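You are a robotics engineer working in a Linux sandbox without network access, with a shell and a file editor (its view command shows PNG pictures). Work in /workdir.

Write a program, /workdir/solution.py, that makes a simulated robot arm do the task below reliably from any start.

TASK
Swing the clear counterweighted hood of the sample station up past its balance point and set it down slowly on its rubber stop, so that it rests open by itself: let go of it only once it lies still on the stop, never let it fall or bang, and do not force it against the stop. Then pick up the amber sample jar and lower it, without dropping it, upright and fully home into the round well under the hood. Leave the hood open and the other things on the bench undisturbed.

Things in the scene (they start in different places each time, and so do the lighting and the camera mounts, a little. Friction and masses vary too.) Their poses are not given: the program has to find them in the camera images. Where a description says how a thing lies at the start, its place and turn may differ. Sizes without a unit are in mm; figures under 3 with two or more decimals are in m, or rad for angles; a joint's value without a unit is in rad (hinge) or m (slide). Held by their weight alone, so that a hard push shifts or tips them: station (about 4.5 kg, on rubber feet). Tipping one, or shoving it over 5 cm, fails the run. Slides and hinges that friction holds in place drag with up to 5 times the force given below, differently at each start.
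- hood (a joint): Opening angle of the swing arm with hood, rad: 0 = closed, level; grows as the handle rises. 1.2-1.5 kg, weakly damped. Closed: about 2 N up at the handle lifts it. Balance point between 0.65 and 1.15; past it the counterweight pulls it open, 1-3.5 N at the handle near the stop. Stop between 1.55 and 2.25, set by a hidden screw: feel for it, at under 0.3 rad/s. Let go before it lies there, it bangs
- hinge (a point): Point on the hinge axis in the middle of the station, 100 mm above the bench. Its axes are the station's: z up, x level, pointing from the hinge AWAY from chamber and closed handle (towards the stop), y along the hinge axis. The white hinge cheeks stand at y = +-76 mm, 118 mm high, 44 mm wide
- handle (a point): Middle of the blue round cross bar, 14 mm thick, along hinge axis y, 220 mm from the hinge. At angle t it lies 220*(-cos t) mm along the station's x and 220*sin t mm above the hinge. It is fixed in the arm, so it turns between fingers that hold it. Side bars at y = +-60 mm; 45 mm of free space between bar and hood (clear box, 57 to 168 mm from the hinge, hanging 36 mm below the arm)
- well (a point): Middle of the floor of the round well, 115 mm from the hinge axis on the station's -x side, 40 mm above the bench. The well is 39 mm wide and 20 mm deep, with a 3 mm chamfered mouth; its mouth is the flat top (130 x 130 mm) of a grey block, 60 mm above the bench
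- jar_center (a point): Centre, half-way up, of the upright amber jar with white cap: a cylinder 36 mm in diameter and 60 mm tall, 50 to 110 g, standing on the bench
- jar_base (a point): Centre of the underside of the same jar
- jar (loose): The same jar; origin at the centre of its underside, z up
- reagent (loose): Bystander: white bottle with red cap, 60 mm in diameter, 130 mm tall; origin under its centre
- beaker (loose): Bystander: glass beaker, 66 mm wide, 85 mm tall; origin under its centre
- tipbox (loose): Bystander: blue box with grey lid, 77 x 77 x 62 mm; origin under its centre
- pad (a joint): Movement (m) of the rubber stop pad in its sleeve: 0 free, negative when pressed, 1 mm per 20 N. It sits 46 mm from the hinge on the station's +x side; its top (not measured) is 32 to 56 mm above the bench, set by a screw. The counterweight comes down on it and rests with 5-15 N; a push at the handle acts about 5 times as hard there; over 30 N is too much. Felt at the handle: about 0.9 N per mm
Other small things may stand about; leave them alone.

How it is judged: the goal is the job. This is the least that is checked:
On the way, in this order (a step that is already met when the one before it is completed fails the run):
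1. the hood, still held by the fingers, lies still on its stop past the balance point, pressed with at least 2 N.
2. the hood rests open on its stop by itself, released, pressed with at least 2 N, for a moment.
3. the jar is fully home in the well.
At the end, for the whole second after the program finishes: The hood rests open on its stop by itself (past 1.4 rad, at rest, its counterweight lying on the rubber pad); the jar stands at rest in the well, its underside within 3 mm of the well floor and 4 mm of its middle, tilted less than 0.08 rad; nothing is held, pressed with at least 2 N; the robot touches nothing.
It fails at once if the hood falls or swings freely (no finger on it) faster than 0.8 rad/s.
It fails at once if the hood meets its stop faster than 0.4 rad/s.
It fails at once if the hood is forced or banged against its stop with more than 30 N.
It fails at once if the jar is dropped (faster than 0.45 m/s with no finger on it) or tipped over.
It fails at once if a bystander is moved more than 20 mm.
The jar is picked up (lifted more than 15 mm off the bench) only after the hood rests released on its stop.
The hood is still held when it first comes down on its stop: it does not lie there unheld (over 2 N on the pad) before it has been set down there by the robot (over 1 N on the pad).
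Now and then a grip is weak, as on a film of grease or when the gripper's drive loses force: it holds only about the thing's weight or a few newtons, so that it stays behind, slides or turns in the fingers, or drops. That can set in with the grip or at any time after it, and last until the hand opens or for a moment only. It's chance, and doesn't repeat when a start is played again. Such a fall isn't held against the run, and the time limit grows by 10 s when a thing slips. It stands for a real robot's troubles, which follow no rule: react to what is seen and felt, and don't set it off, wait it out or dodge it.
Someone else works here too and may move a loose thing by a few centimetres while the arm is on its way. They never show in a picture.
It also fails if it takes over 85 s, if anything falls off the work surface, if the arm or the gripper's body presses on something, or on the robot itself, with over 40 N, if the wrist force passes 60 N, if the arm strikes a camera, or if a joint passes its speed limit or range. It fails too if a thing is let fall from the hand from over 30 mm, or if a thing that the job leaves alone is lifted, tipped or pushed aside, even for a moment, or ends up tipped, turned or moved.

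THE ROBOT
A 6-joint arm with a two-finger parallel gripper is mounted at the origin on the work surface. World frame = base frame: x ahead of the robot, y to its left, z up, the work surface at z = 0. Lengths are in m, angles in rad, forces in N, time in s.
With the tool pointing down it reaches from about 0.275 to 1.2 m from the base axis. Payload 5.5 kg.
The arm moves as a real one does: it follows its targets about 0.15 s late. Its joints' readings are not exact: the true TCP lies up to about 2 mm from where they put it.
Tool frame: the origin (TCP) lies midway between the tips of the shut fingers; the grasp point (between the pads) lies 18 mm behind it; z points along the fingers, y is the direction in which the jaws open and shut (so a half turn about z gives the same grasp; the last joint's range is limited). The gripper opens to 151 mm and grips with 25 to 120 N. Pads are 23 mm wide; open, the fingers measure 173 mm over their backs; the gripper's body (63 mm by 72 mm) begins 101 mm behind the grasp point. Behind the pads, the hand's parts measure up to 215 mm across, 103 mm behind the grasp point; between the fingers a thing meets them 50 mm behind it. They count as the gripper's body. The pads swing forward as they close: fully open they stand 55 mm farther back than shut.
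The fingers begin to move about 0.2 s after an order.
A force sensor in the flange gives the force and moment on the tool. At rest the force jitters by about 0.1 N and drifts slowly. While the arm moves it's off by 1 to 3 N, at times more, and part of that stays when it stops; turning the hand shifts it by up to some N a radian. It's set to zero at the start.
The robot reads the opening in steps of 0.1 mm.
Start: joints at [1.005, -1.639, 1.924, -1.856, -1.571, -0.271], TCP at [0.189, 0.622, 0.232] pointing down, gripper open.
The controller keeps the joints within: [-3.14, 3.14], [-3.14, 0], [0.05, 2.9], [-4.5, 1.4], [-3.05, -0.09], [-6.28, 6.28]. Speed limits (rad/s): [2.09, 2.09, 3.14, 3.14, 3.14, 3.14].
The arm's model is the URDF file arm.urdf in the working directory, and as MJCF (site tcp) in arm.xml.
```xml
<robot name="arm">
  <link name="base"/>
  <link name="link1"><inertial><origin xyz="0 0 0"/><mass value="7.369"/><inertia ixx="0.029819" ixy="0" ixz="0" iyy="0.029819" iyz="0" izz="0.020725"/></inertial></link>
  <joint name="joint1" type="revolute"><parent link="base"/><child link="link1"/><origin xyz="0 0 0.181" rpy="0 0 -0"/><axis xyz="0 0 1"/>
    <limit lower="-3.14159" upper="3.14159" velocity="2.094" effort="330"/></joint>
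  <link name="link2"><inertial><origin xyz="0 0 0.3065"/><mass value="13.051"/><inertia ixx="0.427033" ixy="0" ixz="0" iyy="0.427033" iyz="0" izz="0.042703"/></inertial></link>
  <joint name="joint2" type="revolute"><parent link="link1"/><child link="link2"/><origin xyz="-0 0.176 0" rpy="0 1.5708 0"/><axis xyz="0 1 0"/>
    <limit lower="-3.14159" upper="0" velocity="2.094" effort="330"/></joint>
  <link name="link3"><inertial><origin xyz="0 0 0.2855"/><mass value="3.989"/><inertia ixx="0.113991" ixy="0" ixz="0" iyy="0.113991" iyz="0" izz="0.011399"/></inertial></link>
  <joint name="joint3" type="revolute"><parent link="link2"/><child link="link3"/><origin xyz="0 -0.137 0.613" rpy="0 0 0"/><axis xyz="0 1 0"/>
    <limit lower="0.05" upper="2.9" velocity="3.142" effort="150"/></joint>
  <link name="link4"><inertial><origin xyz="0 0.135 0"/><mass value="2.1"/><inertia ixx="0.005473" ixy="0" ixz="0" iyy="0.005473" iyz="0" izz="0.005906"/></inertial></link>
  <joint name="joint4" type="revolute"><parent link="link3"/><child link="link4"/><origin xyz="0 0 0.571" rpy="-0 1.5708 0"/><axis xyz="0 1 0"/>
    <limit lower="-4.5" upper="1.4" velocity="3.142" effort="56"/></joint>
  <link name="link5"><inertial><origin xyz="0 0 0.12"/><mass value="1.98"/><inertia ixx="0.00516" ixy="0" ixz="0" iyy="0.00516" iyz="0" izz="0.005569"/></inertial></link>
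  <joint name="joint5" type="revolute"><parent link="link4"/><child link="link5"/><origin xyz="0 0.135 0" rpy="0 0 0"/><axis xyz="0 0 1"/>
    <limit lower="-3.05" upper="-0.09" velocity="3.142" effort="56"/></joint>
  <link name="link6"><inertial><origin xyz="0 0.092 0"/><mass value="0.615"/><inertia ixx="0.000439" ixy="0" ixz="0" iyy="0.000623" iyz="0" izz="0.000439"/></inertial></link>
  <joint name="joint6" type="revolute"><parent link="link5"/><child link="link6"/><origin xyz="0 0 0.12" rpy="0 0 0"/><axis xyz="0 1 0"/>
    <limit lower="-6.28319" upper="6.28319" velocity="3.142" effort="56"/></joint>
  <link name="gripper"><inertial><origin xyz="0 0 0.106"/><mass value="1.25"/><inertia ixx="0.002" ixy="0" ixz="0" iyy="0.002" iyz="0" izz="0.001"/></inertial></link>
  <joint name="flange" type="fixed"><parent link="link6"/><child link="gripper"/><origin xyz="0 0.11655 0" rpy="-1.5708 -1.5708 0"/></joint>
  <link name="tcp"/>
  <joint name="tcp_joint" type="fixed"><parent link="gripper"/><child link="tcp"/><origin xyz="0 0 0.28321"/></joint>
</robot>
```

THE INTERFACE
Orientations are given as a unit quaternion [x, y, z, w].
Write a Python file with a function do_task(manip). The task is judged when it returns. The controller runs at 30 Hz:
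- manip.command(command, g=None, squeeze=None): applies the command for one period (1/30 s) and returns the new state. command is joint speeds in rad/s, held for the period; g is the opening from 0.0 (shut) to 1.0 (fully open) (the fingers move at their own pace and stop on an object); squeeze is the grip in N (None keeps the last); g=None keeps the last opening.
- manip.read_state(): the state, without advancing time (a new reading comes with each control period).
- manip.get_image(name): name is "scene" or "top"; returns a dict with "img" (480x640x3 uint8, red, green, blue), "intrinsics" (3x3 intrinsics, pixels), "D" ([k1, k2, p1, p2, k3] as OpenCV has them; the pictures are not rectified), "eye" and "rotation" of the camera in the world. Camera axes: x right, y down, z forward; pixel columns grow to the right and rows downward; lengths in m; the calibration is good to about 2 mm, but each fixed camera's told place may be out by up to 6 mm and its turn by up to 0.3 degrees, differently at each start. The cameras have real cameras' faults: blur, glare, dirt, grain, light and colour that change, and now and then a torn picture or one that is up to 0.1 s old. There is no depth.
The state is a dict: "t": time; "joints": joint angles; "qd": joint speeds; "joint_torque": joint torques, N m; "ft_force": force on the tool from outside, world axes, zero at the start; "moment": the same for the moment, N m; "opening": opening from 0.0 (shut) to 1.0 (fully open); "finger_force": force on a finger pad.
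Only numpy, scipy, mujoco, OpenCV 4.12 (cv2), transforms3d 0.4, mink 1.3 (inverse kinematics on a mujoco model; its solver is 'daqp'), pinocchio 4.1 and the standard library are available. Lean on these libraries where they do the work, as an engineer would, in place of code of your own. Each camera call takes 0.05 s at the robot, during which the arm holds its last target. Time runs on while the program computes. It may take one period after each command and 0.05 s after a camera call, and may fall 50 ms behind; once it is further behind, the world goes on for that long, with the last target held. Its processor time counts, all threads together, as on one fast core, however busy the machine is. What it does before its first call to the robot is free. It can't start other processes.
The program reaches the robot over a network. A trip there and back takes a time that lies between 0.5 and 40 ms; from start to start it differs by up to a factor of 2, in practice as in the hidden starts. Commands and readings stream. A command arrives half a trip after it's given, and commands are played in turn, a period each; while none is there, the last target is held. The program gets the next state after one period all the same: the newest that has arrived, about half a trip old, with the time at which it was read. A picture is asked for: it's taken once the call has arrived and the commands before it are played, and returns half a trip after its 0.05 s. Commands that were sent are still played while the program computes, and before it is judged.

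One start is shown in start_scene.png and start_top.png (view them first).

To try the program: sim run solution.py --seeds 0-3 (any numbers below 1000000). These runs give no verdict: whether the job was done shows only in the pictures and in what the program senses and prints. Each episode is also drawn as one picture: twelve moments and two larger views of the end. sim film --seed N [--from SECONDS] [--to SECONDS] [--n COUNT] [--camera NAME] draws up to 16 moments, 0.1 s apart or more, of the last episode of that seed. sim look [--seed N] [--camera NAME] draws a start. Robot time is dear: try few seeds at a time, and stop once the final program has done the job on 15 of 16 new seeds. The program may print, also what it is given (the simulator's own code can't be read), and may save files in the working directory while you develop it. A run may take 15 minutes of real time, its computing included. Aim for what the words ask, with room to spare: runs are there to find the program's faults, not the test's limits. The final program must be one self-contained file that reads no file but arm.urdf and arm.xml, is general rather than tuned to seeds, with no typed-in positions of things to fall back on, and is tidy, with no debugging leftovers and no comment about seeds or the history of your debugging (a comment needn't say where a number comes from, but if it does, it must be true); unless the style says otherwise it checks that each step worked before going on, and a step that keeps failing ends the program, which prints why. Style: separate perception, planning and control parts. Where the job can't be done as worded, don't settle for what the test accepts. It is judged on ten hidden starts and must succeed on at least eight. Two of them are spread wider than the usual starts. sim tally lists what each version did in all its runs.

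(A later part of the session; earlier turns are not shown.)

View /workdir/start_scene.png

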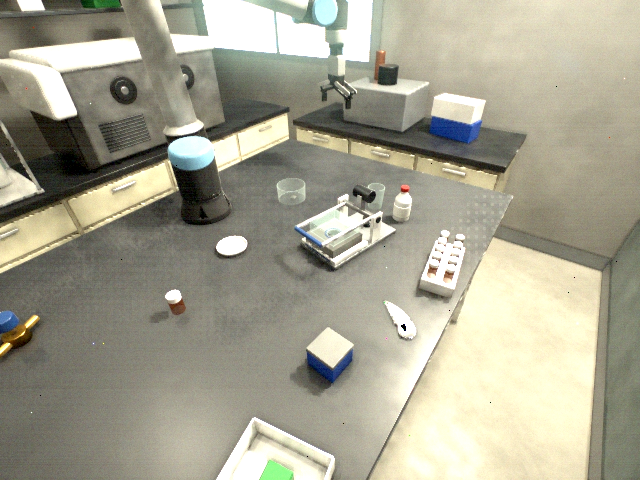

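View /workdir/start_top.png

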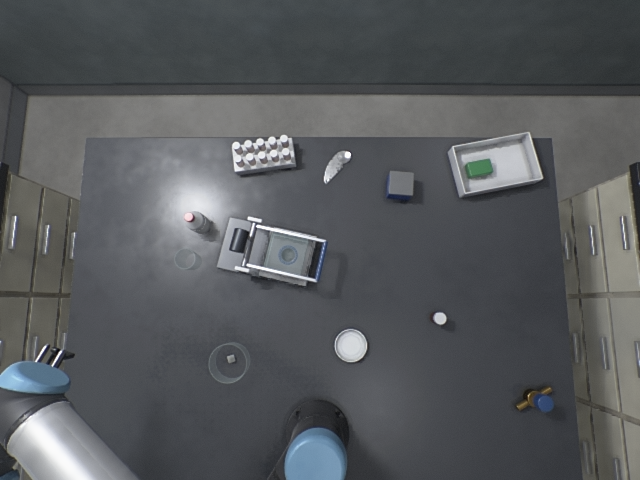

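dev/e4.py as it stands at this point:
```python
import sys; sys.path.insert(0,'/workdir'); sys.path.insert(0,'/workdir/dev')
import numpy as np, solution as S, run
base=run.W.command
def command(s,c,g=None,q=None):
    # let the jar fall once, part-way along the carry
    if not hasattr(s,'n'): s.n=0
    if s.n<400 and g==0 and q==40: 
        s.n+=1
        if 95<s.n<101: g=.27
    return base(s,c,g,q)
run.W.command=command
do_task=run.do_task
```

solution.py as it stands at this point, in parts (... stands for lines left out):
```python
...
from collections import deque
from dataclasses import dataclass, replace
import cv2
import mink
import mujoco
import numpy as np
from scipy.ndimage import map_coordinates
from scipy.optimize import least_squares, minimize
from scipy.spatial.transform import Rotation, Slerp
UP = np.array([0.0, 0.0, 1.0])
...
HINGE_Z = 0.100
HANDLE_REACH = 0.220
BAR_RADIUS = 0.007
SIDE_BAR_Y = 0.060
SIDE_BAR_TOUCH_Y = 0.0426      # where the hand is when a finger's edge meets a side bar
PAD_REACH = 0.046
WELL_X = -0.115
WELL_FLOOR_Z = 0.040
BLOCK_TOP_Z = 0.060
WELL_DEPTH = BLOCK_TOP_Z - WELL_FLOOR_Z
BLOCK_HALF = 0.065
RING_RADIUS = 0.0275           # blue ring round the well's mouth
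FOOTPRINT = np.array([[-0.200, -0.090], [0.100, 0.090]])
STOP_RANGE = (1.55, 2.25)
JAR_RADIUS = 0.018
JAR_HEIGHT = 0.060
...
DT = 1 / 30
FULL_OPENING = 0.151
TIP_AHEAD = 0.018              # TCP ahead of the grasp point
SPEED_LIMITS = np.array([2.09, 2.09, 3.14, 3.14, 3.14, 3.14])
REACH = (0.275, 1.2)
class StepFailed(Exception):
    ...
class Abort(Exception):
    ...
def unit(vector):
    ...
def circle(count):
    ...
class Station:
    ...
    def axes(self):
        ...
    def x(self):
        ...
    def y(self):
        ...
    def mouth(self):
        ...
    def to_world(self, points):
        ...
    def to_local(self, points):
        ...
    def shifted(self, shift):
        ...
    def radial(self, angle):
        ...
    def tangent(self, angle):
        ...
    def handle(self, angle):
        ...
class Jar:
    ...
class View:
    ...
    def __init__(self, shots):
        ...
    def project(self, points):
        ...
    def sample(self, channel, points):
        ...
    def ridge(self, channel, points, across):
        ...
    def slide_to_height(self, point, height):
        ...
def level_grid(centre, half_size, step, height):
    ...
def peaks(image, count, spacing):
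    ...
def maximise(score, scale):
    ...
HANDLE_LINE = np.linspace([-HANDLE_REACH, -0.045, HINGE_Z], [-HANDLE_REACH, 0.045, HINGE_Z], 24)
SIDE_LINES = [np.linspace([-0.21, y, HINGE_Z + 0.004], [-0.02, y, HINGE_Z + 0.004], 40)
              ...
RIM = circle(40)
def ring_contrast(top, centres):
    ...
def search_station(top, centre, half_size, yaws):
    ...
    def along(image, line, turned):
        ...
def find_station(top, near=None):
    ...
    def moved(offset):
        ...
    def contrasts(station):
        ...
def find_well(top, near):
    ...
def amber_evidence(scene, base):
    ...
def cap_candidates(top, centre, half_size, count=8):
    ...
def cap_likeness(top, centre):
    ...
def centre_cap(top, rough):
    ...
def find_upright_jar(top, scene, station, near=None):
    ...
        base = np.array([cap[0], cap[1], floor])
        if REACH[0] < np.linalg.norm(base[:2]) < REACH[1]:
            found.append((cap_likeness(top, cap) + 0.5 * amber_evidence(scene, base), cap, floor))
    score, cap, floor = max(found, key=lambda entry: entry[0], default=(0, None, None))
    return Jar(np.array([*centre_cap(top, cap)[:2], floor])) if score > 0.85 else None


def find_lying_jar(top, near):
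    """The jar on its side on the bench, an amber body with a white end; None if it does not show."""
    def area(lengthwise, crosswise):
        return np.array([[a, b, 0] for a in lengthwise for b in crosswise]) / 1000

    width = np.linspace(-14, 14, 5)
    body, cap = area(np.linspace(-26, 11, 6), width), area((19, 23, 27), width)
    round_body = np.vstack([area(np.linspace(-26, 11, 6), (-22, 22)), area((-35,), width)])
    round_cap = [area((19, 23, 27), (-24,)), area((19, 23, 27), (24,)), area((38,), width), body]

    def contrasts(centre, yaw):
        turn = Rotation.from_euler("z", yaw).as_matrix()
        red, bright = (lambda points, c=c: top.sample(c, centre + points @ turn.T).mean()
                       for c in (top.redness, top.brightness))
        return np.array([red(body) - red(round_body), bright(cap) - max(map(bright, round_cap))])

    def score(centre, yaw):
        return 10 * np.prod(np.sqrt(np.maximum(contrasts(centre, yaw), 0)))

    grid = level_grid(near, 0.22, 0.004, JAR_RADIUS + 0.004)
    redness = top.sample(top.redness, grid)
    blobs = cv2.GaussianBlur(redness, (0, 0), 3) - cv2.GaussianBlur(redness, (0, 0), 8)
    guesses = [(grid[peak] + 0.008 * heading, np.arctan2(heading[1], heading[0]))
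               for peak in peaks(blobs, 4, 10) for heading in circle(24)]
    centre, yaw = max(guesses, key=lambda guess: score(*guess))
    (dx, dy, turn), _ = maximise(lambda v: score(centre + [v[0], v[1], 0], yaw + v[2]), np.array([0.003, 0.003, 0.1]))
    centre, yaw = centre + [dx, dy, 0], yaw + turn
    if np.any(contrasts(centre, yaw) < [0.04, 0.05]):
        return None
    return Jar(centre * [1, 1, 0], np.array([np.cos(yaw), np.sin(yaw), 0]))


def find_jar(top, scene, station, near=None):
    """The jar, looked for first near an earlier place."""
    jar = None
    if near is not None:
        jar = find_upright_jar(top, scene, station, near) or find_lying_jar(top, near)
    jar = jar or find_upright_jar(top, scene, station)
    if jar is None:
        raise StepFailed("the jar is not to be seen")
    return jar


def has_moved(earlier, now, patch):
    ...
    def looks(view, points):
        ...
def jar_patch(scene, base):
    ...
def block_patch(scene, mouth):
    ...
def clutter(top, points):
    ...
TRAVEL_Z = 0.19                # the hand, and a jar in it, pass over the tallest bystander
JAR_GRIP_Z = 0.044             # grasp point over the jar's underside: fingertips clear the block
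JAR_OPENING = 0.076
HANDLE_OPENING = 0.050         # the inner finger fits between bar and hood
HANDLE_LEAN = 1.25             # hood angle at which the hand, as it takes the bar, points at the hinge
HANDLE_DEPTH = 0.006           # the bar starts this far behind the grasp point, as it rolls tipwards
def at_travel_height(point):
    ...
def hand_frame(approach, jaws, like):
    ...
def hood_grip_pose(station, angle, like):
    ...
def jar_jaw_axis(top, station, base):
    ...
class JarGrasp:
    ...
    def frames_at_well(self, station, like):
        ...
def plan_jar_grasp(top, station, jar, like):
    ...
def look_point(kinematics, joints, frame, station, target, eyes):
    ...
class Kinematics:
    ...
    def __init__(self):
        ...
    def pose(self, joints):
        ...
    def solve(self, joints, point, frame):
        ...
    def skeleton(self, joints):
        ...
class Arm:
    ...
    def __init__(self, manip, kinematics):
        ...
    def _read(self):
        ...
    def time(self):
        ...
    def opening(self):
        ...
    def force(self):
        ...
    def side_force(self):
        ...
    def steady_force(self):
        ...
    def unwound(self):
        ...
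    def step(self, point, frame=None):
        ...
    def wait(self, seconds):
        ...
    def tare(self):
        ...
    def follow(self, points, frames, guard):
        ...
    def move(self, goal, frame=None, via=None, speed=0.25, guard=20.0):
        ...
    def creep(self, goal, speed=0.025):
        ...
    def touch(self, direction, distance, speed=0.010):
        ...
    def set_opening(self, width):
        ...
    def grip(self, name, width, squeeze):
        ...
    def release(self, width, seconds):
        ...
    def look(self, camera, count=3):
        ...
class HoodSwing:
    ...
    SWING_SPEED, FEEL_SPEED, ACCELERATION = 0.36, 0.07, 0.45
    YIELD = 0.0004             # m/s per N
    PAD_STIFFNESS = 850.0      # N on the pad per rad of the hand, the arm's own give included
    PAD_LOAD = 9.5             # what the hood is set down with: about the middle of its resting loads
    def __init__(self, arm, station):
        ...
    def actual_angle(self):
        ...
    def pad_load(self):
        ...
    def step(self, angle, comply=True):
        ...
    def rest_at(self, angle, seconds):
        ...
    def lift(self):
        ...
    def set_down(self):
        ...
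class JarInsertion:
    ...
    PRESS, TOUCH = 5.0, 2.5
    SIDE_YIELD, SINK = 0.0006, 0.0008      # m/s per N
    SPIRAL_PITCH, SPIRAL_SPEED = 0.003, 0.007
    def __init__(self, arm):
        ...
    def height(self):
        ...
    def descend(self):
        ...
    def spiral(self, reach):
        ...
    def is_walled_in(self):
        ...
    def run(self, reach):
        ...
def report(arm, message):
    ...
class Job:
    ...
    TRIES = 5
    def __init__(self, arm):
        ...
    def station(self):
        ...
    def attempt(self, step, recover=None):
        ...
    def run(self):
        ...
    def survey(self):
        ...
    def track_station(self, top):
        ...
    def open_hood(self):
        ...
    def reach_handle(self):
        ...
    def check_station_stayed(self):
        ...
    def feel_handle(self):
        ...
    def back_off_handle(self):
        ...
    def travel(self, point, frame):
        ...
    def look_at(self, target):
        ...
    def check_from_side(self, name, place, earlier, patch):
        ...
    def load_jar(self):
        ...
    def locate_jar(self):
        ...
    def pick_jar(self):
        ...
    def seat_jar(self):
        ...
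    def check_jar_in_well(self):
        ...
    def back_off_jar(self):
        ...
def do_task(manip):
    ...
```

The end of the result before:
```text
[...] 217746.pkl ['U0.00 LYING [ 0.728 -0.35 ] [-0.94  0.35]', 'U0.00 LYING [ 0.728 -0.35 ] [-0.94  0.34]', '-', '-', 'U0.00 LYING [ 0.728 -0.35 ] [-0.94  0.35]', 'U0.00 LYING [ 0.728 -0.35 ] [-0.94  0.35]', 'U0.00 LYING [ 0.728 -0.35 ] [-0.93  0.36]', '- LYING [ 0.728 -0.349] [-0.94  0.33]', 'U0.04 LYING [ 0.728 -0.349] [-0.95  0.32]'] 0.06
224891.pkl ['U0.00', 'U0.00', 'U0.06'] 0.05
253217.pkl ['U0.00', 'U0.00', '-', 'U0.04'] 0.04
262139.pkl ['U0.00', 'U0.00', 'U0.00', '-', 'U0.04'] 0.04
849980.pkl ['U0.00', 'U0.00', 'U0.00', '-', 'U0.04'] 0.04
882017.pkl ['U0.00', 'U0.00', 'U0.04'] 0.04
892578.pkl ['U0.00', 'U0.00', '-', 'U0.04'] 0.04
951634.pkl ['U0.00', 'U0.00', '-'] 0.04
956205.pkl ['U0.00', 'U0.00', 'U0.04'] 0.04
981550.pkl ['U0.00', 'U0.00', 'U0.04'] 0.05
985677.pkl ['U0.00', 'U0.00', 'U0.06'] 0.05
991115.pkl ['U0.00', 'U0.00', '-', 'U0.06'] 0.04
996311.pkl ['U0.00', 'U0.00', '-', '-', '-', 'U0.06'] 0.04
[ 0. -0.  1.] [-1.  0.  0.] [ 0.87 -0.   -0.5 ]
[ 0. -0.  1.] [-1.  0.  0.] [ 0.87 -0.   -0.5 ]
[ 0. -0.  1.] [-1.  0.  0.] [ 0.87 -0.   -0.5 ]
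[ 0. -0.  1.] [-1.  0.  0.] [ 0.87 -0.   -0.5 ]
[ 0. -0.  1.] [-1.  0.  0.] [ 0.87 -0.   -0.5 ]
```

```bash
cd /workdir; cat > dev/t11.py <<'E'
import sys,pickle,glob,time; sys.path.insert(0,'/workdir')
from solution import *
P=[]
for f in sorted(glob.glob('dev/logs/*.pkl')):
    L,I=pickle.load(open(f,'rb'))
    P+=[(f[-10:],View([r]),View([r2])) for (n,t,r),(n2,t2,r2) in zip(I,I[1:]) if n=='top' and n2=='scene' and t==t2][-3:]
for i in range(20):
    d=pickle.load(open(f'dev/data/s{i}.pkl','rb')); P.append((i,View(d['top']),View(d['scene'])))
for f,top,sc in P:
  for near in ([.55,-.3,0],[.6,.3,0],[.3,-.5,0],[.75,0,0]):
    l=find_lying_jar(*((top,sc) if len(sys.argv)>1 else (top,)),np.array(near))
    if l:
        a=l.lying_along; pts=l.place+.022*UP+np.array([-.024,-.016,-.008,0,.008,.023,.038])[:,None]*a
        print(f,l.place[:2].round(2),top.sample(top.redness,pts).astype(float).round(2),top.sample(top.brightness,pts).astype(float).round(2),round(amber_evidence(sc,l.place-.008*a),2))
E
python dev/t11.py
```

```text
057078.pkl [ 0.7  -0.34] [ 0.33  0.37  0.37  0.28  0.04 -0.   -0.  ] [0.5  0.5  0.51 0.52 0.87 0.93 0.86] 0.95
057078.pkl [ 0.11 -0.64] [0.05 0.06 0.07 0.08 0.08 0.09 0.  ] [0.21 0.43 0.5  0.53 0.59 0.41 0.31] 1.0
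057078.pkl [ 0.7  -0.34] [ 0.31  0.36  0.36  0.29  0.05 -0.   -0.  ] [0.54 0.54 0.54 0.57 0.88 0.96 0.91] 1.0
057078.pkl [ 0.11 -0.64] [ 0.05  0.06  0.08  0.09  0.08  0.08 -0.  ] [0.2  0.39 0.36 0.36 0.39 0.34 0.28] 1.0
057078.pkl [ 0.7  -0.34] [ 0.32  0.36  0.36  0.28  0.04 -0.   -0.  ] [0.54 0.54 0.54 0.57 0.92 0.96 0.9 ] 0.47
057078.pkl [ 0.11 -0.64] [ 0.03  0.06  0.06  0.08  0.09  0.09 -0.01] [0.19 0.28 0.46 0.42 0.44 0.31 0.27] 1.0
077897.pkl [0.44 0.43] [0.12 0.3  0.37 0.37 0.33 0.   0.01] [0.29 0.5  0.51 0.51 0.48 0.92 0.5 ] 0.21
077897.pkl [ 0.13 -0.68] [0.04 0.   0.08 0.09 0.06 0.05 0.04] [0.79 0.93 0.54 0.34 0.22 0.34 0.32] 1.0
077897.pkl [0.44 0.42] [0.31 0.36 0.36 0.32 0.07 0.01 0.01] [0.44 0.44 0.44 0.45 0.77 0.89 0.81] 0.33
077897.pkl [ 0.12 -0.66] [ 0.09  0.1   0.09  0.11  0.11  0.01 -0.05] [0.15 0.34 0.67 0.59 0.45 0.39 0.51] 1.0
077897.pkl [0.44 0.42] [0.33 0.37 0.36 0.3  0.04 0.   0.  ] [0.51 0.5  0.51 0.51 0.89 0.94 0.86] 0.33
077897.pkl [ 0.13 -0.68] [0.09 0.   0.03 0.1  0.09 0.06 0.02] [0.52 0.91 0.81 0.38 0.25 0.36 0.39] 1.0
088564.pkl [ 0.11 -0.64] [0.02 0.08 0.06 0.03 0.04 0.03 0.  ] [0.32 0.33 0.63 0.85 0.82 0.83 0.64] 1.0
088564.pkl [ 0.11 -0.64] [ 0.02  0.08  0.04  0.01  0.02  0.02 -0.  ] [0.37 0.4  0.75 0.88 0.87 0.89 0.73] 1.0
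088564.pkl [ 0.11 -0.64] [0.02 0.08 0.06 0.03 0.04 0.04 0.  ] [0.31 0.34 0.64 0.85 0.82 0.82 0.64] 1.0
126609.pkl [0.5 0.4] [ 0.03  0.21  0.33  0.33  0.3  -0.   -0.06] [0.49 0.63 0.6  0.6  0.57 0.91 0.51] 0.31
126609.pkl [0.51 0.4 ] [ 0.04  0.24  0.33  0.33  0.29 -0.   -0.05] [0.51 0.61 0.61 0.61 0.58 0.9  0.36] 0.24
126609.pkl [0.51 0.4 ] [ 0.04  0.23  0.32  0.32  0.28 -0.   -0.06] [0.51 0.63 0.62 0.63 0.59 0.92 0.49] 0.2
126609.pkl [ 0.11 -0.65] [0.03 0.09 0.09 0.09 0.09 0.09 0.06] [0.23 0.31 0.58 0.44 0.41 0.45 0.19] 1.0
193565.pkl [0.52 0.46] [ 0.18  0.29  0.28  0.28  0.21 -0.   -0.  ] [0.56 0.64 0.65 0.66 0.6  0.98 0.97] 1.0
193565.pkl [0.52 0.46] [ 0.07  0.25  0.26  0.25  0.21 -0.   -0.  ] [0.53 0.67 0.68 0.69 0.69 0.98 0.98] 0.18
193565.pkl [ 0.1  -0.63] [0.07 0.09 0.07 0.08 0.06 0.09 0.01] [0.36 0.38 0.4  0.29 0.63 0.48 0.22] 1.0
193565.pkl [0.52 0.46] [ 0.17  0.31  0.32  0.31  0.25 -0.   -0.  ] [0.44 0.55 0.56 0.57 0.46 0.91 0.88] 0.39
193565.pkl [ 0.09 -0.63] [0.09 0.09 0.07 0.08 0.05 0.03 0.05] [0.55 0.51 0.51 0.48 0.65 0.76 0.26] 0.9
200414.pkl [ 0.49 -0.33] [0.16 0.17 0.16 0.18 0.16 0.   0.01] [0.23 0.22 0.23 0.22 0.23 0.72 0.31] 1.0
200414.pkl [ 0.49 -0.33] [0.16 0.17 0.16 0.18 0.16 0.   0.01] [0.23 0.22 0.23 0.22 0.23 0.72 0.32] 1.0
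200414.pkl [ 0.49 -0.33] [0.15 0.17 0.17 0.18 0.16 0.   0.02] [0.33 0.32 0.31 0.31 0.32 0.96 0.45] 1.0
200414.pkl [ 0.49 -0.33] [0.15 0.17 0.17 0.18 0.16 0.   0.02] [0.33 0.32 0.31 0.31 0.32 0.96 0.45] 1.0
200414.pkl [ 0.49 -0.33] [0.16 0.18 0.18 0.18 0.16 0.   0.01] [0.48 0.46 0.47 0.46 0.47 0.98 0.62] 1.0
200414.pkl [ 0.49 -0.33] [0.16 0.18 0.18 0.18 0.16 0.   0.01] [0.48 0.46 0.47 0.46 0.47 0.98 0.62] 1.0
205758.pkl [ 0.38 -0.3 ] [ 0.11  0.15  0.15  0.14  0.13 -0.01 -0.03] [0.32 0.3  0.3  0.29 0.28 0.97 0.44] 1.0
205758.pkl [0.65 0.37] [ 0.3   0.34  0.34  0.27  0.02 -0.01 -0.02] [0.44 0.45 0.46 0.46 0.84 0.91 0.85] 0.23
205758.pkl [ 0.38 -0.3 ] [ 0.11  0.15  0.15  0.14  0.13 -0.01 -0.03] [0.32 0.3  0.3  0.29 0.28 0.97 0.44] 1.0
205758.pkl [ 0.38 -0.3 ] [ 0.11  0.13  0.14  0.14  0.13 -0.01 -0.03] [0.37 0.36 0.34 0.34 0.3  0.97 0.37] 1.0
205758.pkl [0.65 0.38] [ 0.24  0.35  0.34  0.29  0.07 -0.02 -0.03] [0.34 0.35 0.37 0.37 0.48 0.73 0.63] 0.22
205758.pkl [ 0.38 -0.3 ] [ 0.1   0.13  0.14  0.14  0.14 -0.01 -0.03] [0.38 0.36 0.34 0.34 0.31 0.97 0.37] 1.0
205758.pkl [ 0.38 -0.3 ] [ 0.1   0.14  0.14  0.14  0.13  0.   -0.02] [0.35 0.35 0.36 0.38 0.37 0.98 0.5 ] 1.0
205758.pkl [0.65 0.37] [ 0.3   0.34  0.32  0.23  0.01 -0.01 -0.03] [0.5  0.5  0.52 0.47 0.81 0.88 0.82] 0.16
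205758.pkl [ 0.38 -0.3 ] [ 0.1   0.14  0.14  0.14  0.13  0.   -0.02] [0.35 0.35 0.36 0.38 0.37 0.98 0.5 ] 1.0
217746.pkl [ 0.73 -0.35] [ 0.24  0.32  0.31  0.27  0.07  0.   -0.  ] [0.53 0.54 0.55 0.47 0.55 0.77 0.49] 0.28
217746.pkl [ 0.73 -0.35] [ 0.2   0.29  0.29  0.25  0.07  0.   -0.  ] [0.55 0.57 0.57 0.49 0.57 0.8  0.5 ] 0.34
217746.pkl [ 0.1  -0.63] [ 0.08  0.09  0.09  0.08  0.07  0.08 -0.  ] [0.53 0.32 0.24 0.4  0.65 0.3  0.36] 1.0
217746.pkl [ 0.73 -0.35] [ 0.2   0.29  0.29  0.25  0.08  0.   -0.  ] [0.55 0.57 0.57 0.5  0.55 0.8  0.5 ] 0.4
217746.pkl [ 0.1  -0.63] [ 0.08  0.09  0.1   0.08  0.07  0.08 -0.  ] [0.53 0.32 0.24 0.4  0.65 0.3  0.36] 1.0
224891.pkl [ 0.11 -0.64] [ 0.03  0.04  0.06  0.06  0.05  0.06 -0.01] [0.17 0.25 0.33 0.33 0.34 0.27 0.26] 1.0
224891.pkl [0.69 0.4 ] [ 0.09  0.18  0.19  0.18  0.12 -0.01 -0.01] [0.59 0.7  0.7  0.71 0.54 0.81 0.67] 0.02
224891.pkl [ 0.11 -0.64] [ 0.01  0.06  0.07  0.07  0.07  0.08 -0.01] [0.22 0.2  0.43 0.41 0.42 0.29 0.23] 1.0
224891.pkl [0.69 0.4 ] [ 0.1   0.2   0.21  0.18  0.13 -0.01 -0.01] [0.56 0.68 0.67 0.72 0.54 0.82 0.67] 0.03
224891.pkl [ 0.11 -0.64] [-0.01  0.03  0.06  0.07  0.07  0.07  0.01] [0.25 0.2  0.37 0.46 0.45 0.34 0.24] 1.0
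250085.pkl [ 0.68 -0.32] [0.32 0.37 0.35 0.26 0.01 0.   0.01] [0.54 0.53 0.55 0.55 0.96 0.97 0.94] 0.41
250085.pkl [ 0.68 -0.31] [0.32 0.33 0.33 0.2  0.   0.   0.01] [0.6  0.61 0.6  0.63 0.98 0.98 0.94] 0.52
253217.pkl [0.49 0.4 ] [0.22 0.37 0.38 0.36 0.23 0.   0.01] [0.49 0.58 0.58 0.6  0.59 0.97 0.96] 0.4
253217.pkl [0.49 0.4 ] [0.23 0.39 0.38 0.36 0.21 0.01 0.01] [0.47 0.55 0.56 0.56 0.52 0.88 0.82] 0.66
253217.pkl [ 0.1  -0.65] [0.06 0.11 0.08 0.06 0.05 0.08 0.01] [0.1  0.29 0.53 0.58 0.66 0.38 0.43] 1.0
253217.pkl [0.49 0.4 ] [0.33 0.39 0.38 0.32 0.06 0.   0.01] [0.59 0.54 0.56 0.49 0.8  0.89 0.68] 0.92
253217.pkl [ 0.09 -0.64] [ 0.07  0.08  0.06  0.08  0.08  0.03 -0.  ] [0.49 0.46 0.76 0.53 0.52 0.37 0.41] 1.0
262139.pkl [0.47 0.45] [ 0.05  0.2   0.21  0.19  0.18 -0.   -0.  ] [0.64 0.7  0.73 0.76 0.64 0.9  0.76] 0.12
262139.pkl [0.47 0.45] [ 0.05  0.2   0.21  0.19  0.17 -0.   -0.  ] [0.64 0.7  0.73 0.77 0.64 0.91 0.77] 0.1
262139.pkl [ 0.11 -0.65] [0.   0.03 0.08 0.09 0.1  0.11 0.09] [0.24 0.15 0.32 0.41 0.39 0.42 0.47] 1.0
262139.pkl [0.47 0.45] [ 0.05  0.19  0.21  0.19  0.18 -0.   -0.  ] [0.63 0.7  0.73 0.76 0.65 0.91 0.78] 0.09
262139.pkl [ 0.11 -0.65] [0.   0.03 0.08 0.09 0.1  0.11 0.09] [0.24 0.15 0.33 0.41 0.39 0.42 0.48] 1.0
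849980.pkl [0.5  0.38] [0.3  0.38 0.37 0.33 0.09 0.   0.  ] [0.57 0.57 0.57 0.54 0.69 0.9  0.66] 0.15
849980.pkl [0.51 0.38] [0.3  0.38 0.37 0.34 0.1  0.   0.  ] [0.57 0.57 0.57 0.54 0.68 0.9  0.66] 0.17
849980.pkl [ 0.11 -0.64] [0.03 0.07 0.03 0.08 0.08 0.09 0.05] [0.25 0.17 0.74 0.47 0.5  0.53 0.18] 1.0
849980.pkl [0.5  0.38] [0.3  0.38 0.37 0.34 0.09 0.   0.  ] [0.57 0.57 0.58 0.53 0.69 0.9  0.65] 0.16
849980.pkl [ 0.11 -0.65] [0.02 0.07 0.02 0.08 0.08 0.09 0.04] [0.25 0.2  0.79 0.47 0.53 0.53 0.18] 1.0
882017.pkl [0.66 0.46] [ 0.05  0.26  0.32  0.31  0.26 -0.   -0.  ] [0.5  0.64 0.64 0.64 0.64 0.98 0.98] 0.02
882017.pkl [0.66 0.46] [ 0.05  0.26  0.32  0.31  0.27 -0.   -0.  ] [0.51 0.65 0.65 0.65 0.64 0.98 0.98] 0.08
882017.pkl [0.66 0.46] [ 0.13  0.29  0.29  0.29  0.2  -0.   -0.  ] [0.57 0.66 0.67 0.66 0.67 0.98 0.98] 0.08
892578.pkl [0.71 0.44] [0.21 0.35 0.36 0.36 0.26 0.   0.  ] [0.47 0.55 0.55 0.54 0.45 0.93 0.94] 0.01
892578.pkl [0.71 0.44] [0.14 0.33 0.37 0.35 0.26 0.   0.  ] [0.35 0.45 0.45 0.45 0.39 0.8  0.78] 0.04
956205.pkl [ 0.08 -0.64] [0.03 0.08 0.08 0.11 0.09 0.07 0.01] [0.23 0.32 0.25 0.3  0.57 0.57 0.27] 1.0
956205.pkl [ 0.09 -0.63] [0.08 0.08 0.1  0.   0.01 0.08 0.01] [0.72 0.73 0.45 0.9  0.88 0.54 0.41] 1.0
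956205.pkl [ 0.1  -0.63] [0.06 0.09 0.09 0.1  0.01 0.09 0.03] [0.75 0.63 0.45 0.41 0.88 0.53 0.29] 0.51
985677.pkl [ 0.11 -0.64] [-0.01  0.07  0.07  0.09  0.07  0.04  0.03] [0.27 0.43 0.71 0.61 0.65 0.47 0.42] 1.0
985677.pkl [0.66 0.44] [0.16 0.21 0.2  0.2  0.08 0.   0.  ] [0.74 0.73 0.74 0.72 0.79 0.98 0.98] 0.15
985677.pkl [ 0.1  -0.63] [ 0.08  0.08  0.06  0.07  0.05  0.06 -0.01] [0.54 0.54 0.69 0.58 0.79 0.45 0.51] 0.0
991115.pkl [0.48 0.41] [0.36 0.4  0.4  0.27 0.01 0.   0.01] [0.54 0.52 0.52 0.54 0.96 0.97 0.9 ] 0.44
991115.pkl [0.48 0.41] [0.36 0.38 0.42 0.28 0.02 0.   0.  ] [0.47 0.46 0.44 0.45 0.92 0.93 0.86] 0.6
996311.pkl [0.73 0.43] [0.1  0.22 0.23 0.19 0.17 0.01 0.  ] [0.46 0.61 0.63 0.68 0.41 0.86 0.55] 0.02
996311.pkl [ 0.11 -0.64] [0.03 0.11 0.09 0.1  0.11 0.11 0.04] [0.22 0.17 0.37 0.46 0.39 0.29 0.18] 1.0
996311.pkl [0.74 0.43] [0.05 0.18 0.21 0.19 0.17 0.   0.01] [0.46 0.62 0.66 0.7  0.58 0.88 0.54] 0.0
996311.pkl [ 0.1  -0.63] [0.09 0.08 0.14 0.1  0.09 0.09 0.  ] [0.44 0.61 0.22 0.37 0.48 0.55 0.27] 1.0
996311.pkl [0.74 0.43] [ 0.05  0.19  0.23  0.22  0.17  0.   -0.01] [0.4  0.57 0.61 0.62 0.56 0.81 0.49] 0.0
996311.pkl [ 0.13 -0.66] [0.01 0.02 0.01 0.08 0.1  0.08 0.14] [0.22 0.2  0.17 0.24 0.37 0.46 0.14] 1.0
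0 [ 0.11 -0.64] [ 0.04  0.06  0.06  0.08  0.09  0.08 -0.01] [0.21 0.3  0.48 0.44 0.46 0.35 0.31] 1.0
1 [0.66 0.44] [ 0.33  0.34  0.33  0.26 -0.   -0.03 -0.03] [0.58 0.58 0.57 0.43 0.87 0.84 0.69] 0.06
2 [0.73 0.43] [ 0.11  0.21  0.21  0.18  0.22 -0.    0.  ] [0.51 0.65 0.66 0.7  0.29 0.8  0.63] 0.01
3 [0.51 0.4 ] [ 0.12  0.3   0.32  0.31  0.27 -0.    0.  ] [0.58 0.62 0.62 0.63 0.43 0.89 0.71] 0.4
4 [0.71 0.43] [0.35 0.36 0.34 0.27 0.02 0.   0.  ] [0.45 0.45 0.45 0.32 0.67 0.73 0.62] 0.18
6 [0.49 0.41] [0.16 0.35 0.37 0.37 0.26 0.   0.  ] [0.43 0.58 0.59 0.58 0.55 0.97 0.97] 0.52
7 [0.51 0.38] [0.27 0.38 0.37 0.34 0.11 0.   0.  ] [0.57 0.57 0.57 0.55 0.67 0.92 0.83] 0.12
7 [ 0.11 -0.64] [0.02 0.07 0.03 0.07 0.07 0.08 0.04] [0.28 0.16 0.62 0.5  0.56 0.55 0.19] 1.0
8 [0.51 0.42] [0.36 0.38 0.38 0.29 0.02 0.   0.01] [0.51 0.5  0.5  0.48 0.91 0.93 0.86] 0.22
9 [ 0.11 -0.64] [-0.    0.04  0.05  0.05  0.08  0.08 -0.  ] [0.39 0.27 0.4  0.61 0.59 0.48 0.44] 1.0
10 [ 0.68 -0.32] [0.33 0.35 0.34 0.24 0.02 0.   0.01] [0.55 0.56 0.56 0.56 0.95 0.95 0.86] 0.3
12 [0.44 0.42] [0.32 0.36 0.36 0.32 0.07 0.   0.  ] [0.45 0.45 0.46 0.47 0.8  0.92 0.84] 0.3
12 [ 0.12 -0.66] [ 0.09  0.09  0.07  0.1   0.09  0.07 -0.01] [0.16 0.5  0.76 0.67 0.72 0.44 0.42] 1.0
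13 [0.69 0.4 ] [0.13 0.24 0.24 0.22 0.2  0.   0.  ] [0.52 0.65 0.66 0.69 0.44 0.79 0.65] 0.11
13 [ 0.11 -0.64] [ 0.01  0.05  0.06  0.09  0.09  0.07 -0.01] [0.21 0.38 0.46 0.42 0.43 0.35 0.27] 1.0
14 [0.52 0.46] [ 0.21  0.32  0.31  0.3   0.2  -0.   -0.  ] [0.51 0.57 0.58 0.6  0.55 0.93 0.9 ] 0.4
14 [ 0.09 -0.63] [0.07 0.08 0.07 0.09 0.01 0.08 0.05] [0.64 0.49 0.45 0.4  0.87 0.5  0.3 ] 1.0
15 [ 0.09 -0.63] [0.1  0.09 0.11 0.07 0.01 0.04 0.05] [0.59 0.6  0.35 0.57 0.86 0.81 0.28] 1.0
17 [0.47 0.45] [ 0.06  0.2   0.19  0.17  0.17 -0.   -0.  ] [0.65 0.72 0.75 0.78 0.64 0.92 0.82] 0.0
18 [ 0.11 -0.64] [0.03 0.09 0.05 0.03 0.03 0.03 0.  ] [0.3  0.33 0.72 0.84 0.82 0.83 0.65] 1.0
19 [ 0.73 -0.35] [ 0.2   0.3   0.29  0.25  0.08  0.   -0.  ] [0.54 0.56 0.57 0.5  0.54 0.79 0.5 ] 0.25
```

```bash
cd /workdir; python - <<'E'
s=open('solution.py').read()
def rep(a,b):
    global s
    assert s.count(a)==1,a
    s=s.replace(a,b)
def between(a,b,new):
    global s
    i=s.index(a); j=s.index(b,i); s=s[:i]+new+s[j:]
between('def find_lying_jar','def find_jar','''def find_lying_jar(top, scene, near):
    """The jar on its side on the bench, a dark amber body with a white end; None if it does not show."""
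    def area(lengthwise_mm, crosswise_mm):
        return np.array([[a, b, 0] for a in lengthwise_mm for b in crosswise_mm]) / 1000

    width, body_length, cap_length = np.linspace(-14, 14, 5), np.linspace(-26, 11, 6), (19, 23, 27)
    body, cap = area(body_length, width), area(cap_length, width)
    round_body = np.vstack([area(body_length, (-22, 22)), area((-35,), width)])
    round_cap = [area(cap_length, (-24,)), area(cap_length, (24,)), area((38,), width), body]

    def contrasts(centre, yaw):
        """How much redder and how much darker the body is, and how much brighter the cap."""
        turn = Rotation.from_euler("z", yaw).as_matrix()

        def mean(channel, points):
            return top.sample(channel, centre + points @ turn.T).mean()

        return np.array([mean(top.redness, body) - mean(top.redness, round_body),
                         mean(top.brightness, round_body) - mean(top.brightness, body),
                         mean(top.brightness, cap) - max(mean(top.brightness, side) for side in round_cap)])

    def score(centre, yaw):
        redder, darker, whiter = contrasts(centre, yaw)
        return 10 * np.sqrt(max(redder + min(darker, 0), 0) * max(whiter, 0))

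    grid = level_grid(near, 0.22, 0.004, JAR_RADIUS + 0.004)
    redness = top.sample(top.redness, grid)
    blobs = cv2.GaussianBlur(redness, (0, 0), 3) - cv2.GaussianBlur(redness, (0, 0), 8)
    guesses = [(grid[peak] + 0.008 * heading, np.arctan2(heading[1], heading[0]))
               for peak in peaks(blobs, 4, 10) for heading in circle(24)]
    centre, yaw = max(guesses, key=lambda guess: score(*guess))
    offset, _ = maximise(lambda v: score(centre + v * [1, 1, 0], yaw + v[2]), np.array([0.003, 0.003, 0.1]))
    centre, yaw = centre + offset * [1, 1, 0], yaw + offset[2]
    if np.any(contrasts(centre, yaw) < [0.05, 0.0, 0.15]) or amber_evidence(scene, centre * [1, 1, 0]) < 0.8:
        return None
    return Jar(centre * [1, 1, 0], np.array([np.cos(yaw), np.sin(yaw), 0]))


''')
rep("find_lying_jar(top, near)\n","find_lying_jar(top, scene, near)\n")
open('solution.py','w').write(s)
E
python dev/t11.py x | cut -c1-60; sed -i 's/95<s.n<101/s.k<s.n<s.k+6/; s/s.n=0/s.n=0; s.k=int(np.random.default_rng().integers(70,95))/' dev/e4.py; sim run dev/e4.py --seeds 20-22
```

```text
088564.pkl [ 0.11 -0.64] [0.01 0.07 0.07 0.04 0.04 0.02 0.  
200414.pkl [ 0.49 -0.33] [0.16 0.17 0.16 0.18 0.16 0.   0.01
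200414.pkl [ 0.49 -0.33] [0.16 0.17 0.16 0.18 0.16 0.   0.01
200414.pkl [ 0.49 -0.33] [0.15 0.17 0.17 0.18 0.16 0.   0.02
200414.pkl [ 0.49 -0.33] [0.15 0.17 0.17 0.18 0.16 0.   0.02
200414.pkl [ 0.49 -0.33] [0.16 0.18 0.18 0.18 0.16 0.   0.01
200414.pkl [ 0.49 -0.33] [0.16 0.18 0.18 0.18 0.16 0.   0.01
205758.pkl [ 0.38 -0.3 ] [ 0.11  0.15  0.15  0.14  0.13 -0.0
205758.pkl [ 0.38 -0.3 ] [ 0.11  0.15  0.15  0.14  0.13 -0.0
205758.pkl [ 0.38 -0.3 ] [ 0.11  0.13  0.14  0.14  0.13 -0.0
205758.pkl [ 0.38 -0.3 ] [ 0.1   0.13  0.14  0.14  0.14 -0.0
205758.pkl [ 0.38 -0.3 ] [ 0.1   0.14  0.14  0.14  0.13  0. 
205758.pkl [ 0.38 -0.3 ] [ 0.1   0.14  0.14  0.14  0.13  0. 
849980.pkl [ 0.11 -0.64] [0.03 0.07 0.02 0.08 0.08 0.09 0.04
849980.pkl [ 0.11 -0.65] [0.02 0.07 0.01 0.08 0.08 0.09 0.03
7 [ 0.11 -0.64] [0.02 0.07 0.03 0.07 0.07 0.08 0.04] [0.28 0
18 [ 0.11 -0.64] [0.02 0.08 0.06 0.04 0.04 0.01 0.  ] [0.31 
seed 20: ran (73.08 s, 0.6 s of it while the program computed)
  peaks (forces smoothed over 0.04 s; joint_speed as a share of its limit): {'wrist_N': 9.28, 'joint_speed': 0.65}; upsets: ['station was moved 26 mm at 5.4 s']
  printed:
    [  0.0 s] station at [0.6  0.12], yaw 1.58
    [  5.7 s] the station has been moved
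    [ 17.3 s] camera error by touch: [ 1.8 -4.1] mm
    [ 31.3 s] hood on its stop at 1.923 rad, with 10.4 N
    [ 33.6 s] hood rests open
    [ 37.9 s] jar standing at [ 0.478 -0.39   0.   ]
    [ 44.5 s] the jar slipped out of the fingers
    [ 46.5 s] jar lying at [ 0.45  -0.425  0.   ]
    [ 64.4 s] jar stopped at a height of 44.0 mm
    [ 67.6 s] jar set down at a height of 44.0 mm, 1.3 mm from the aim
    [ 71.3 s] jar seen in the well from the top
    [ 71.3 s] done
    log 205758
seed 21: stopped at 95.01 s: out of time (95.01 s, 0.69 s of it while the program computed)
  peaks (forces smoothed over 0.04 s; joint_speed as a share of its limit): {'wrist_N': 12.02, 'joint_speed': 0.71}
  printed:
    [  0.0 s] station at [0.526 0.15 ], yaw 1.31
    [ 15.4 s] camera error by touch: [6.8 6.9] mm
    [ 27.3 s] hood on its stop at 1.771 rad, with 11.6 N
    [ 29.6 s] hood rests open
    [ 33.6 s] jar standing at [ 0.518 -0.385  0.   ]
    [ 40.8 s] the jar slipped out of the fingers
    [ 42.7 s] jar lying at [ 0.512 -0.387  0.   ]
    [ 47.8 s] the jar slipped out of the fingers
    [ 50.4 s] jar lying at [ 0.511 -0.386  0.   ]
    log 200414
seed 22: ran (48.68 s, 0.99 s of it while the program computed)
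  peaks (forces smoothed over 0.04 s; joint_speed as a share of its limit): {'wrist_N': 8.14, 'joint_speed': 0.57}
  printed:
    [  0.0 s] station at [ 0.539 -0.046], yaw 1.65
    [ 14.7 s] camera error by touch: [-0.5 -0.9] mm
    [ 27.7 s] hood on its stop at 1.847 rad, with 9.2 N
    [ 30.0 s] hood rests open
    [ 33.3 s] jar standing at [ 0.515 -0.306  0.   ]
    [ 40.7 s] the jar slipped out of the fingers
    [ 42.9 s] the jar is not to be seen
    [ 45.5 s] the jar is not to be seen
    [ 46.2 s] the jar is not to be seen
    [ 46.9 s] the jar is not to be seen
    [ 46.9 s] giving up: after 5 tries, the jar is not to be seen
    log 927040
seed 20 drawn, picture: /workdir/pics/film_60_20.png
seed 21 drawn, picture: /workdir/pics/film_60_21.png
seed 22 drawn, picture: /workdir/pics/film_60_22.png
3 run
```

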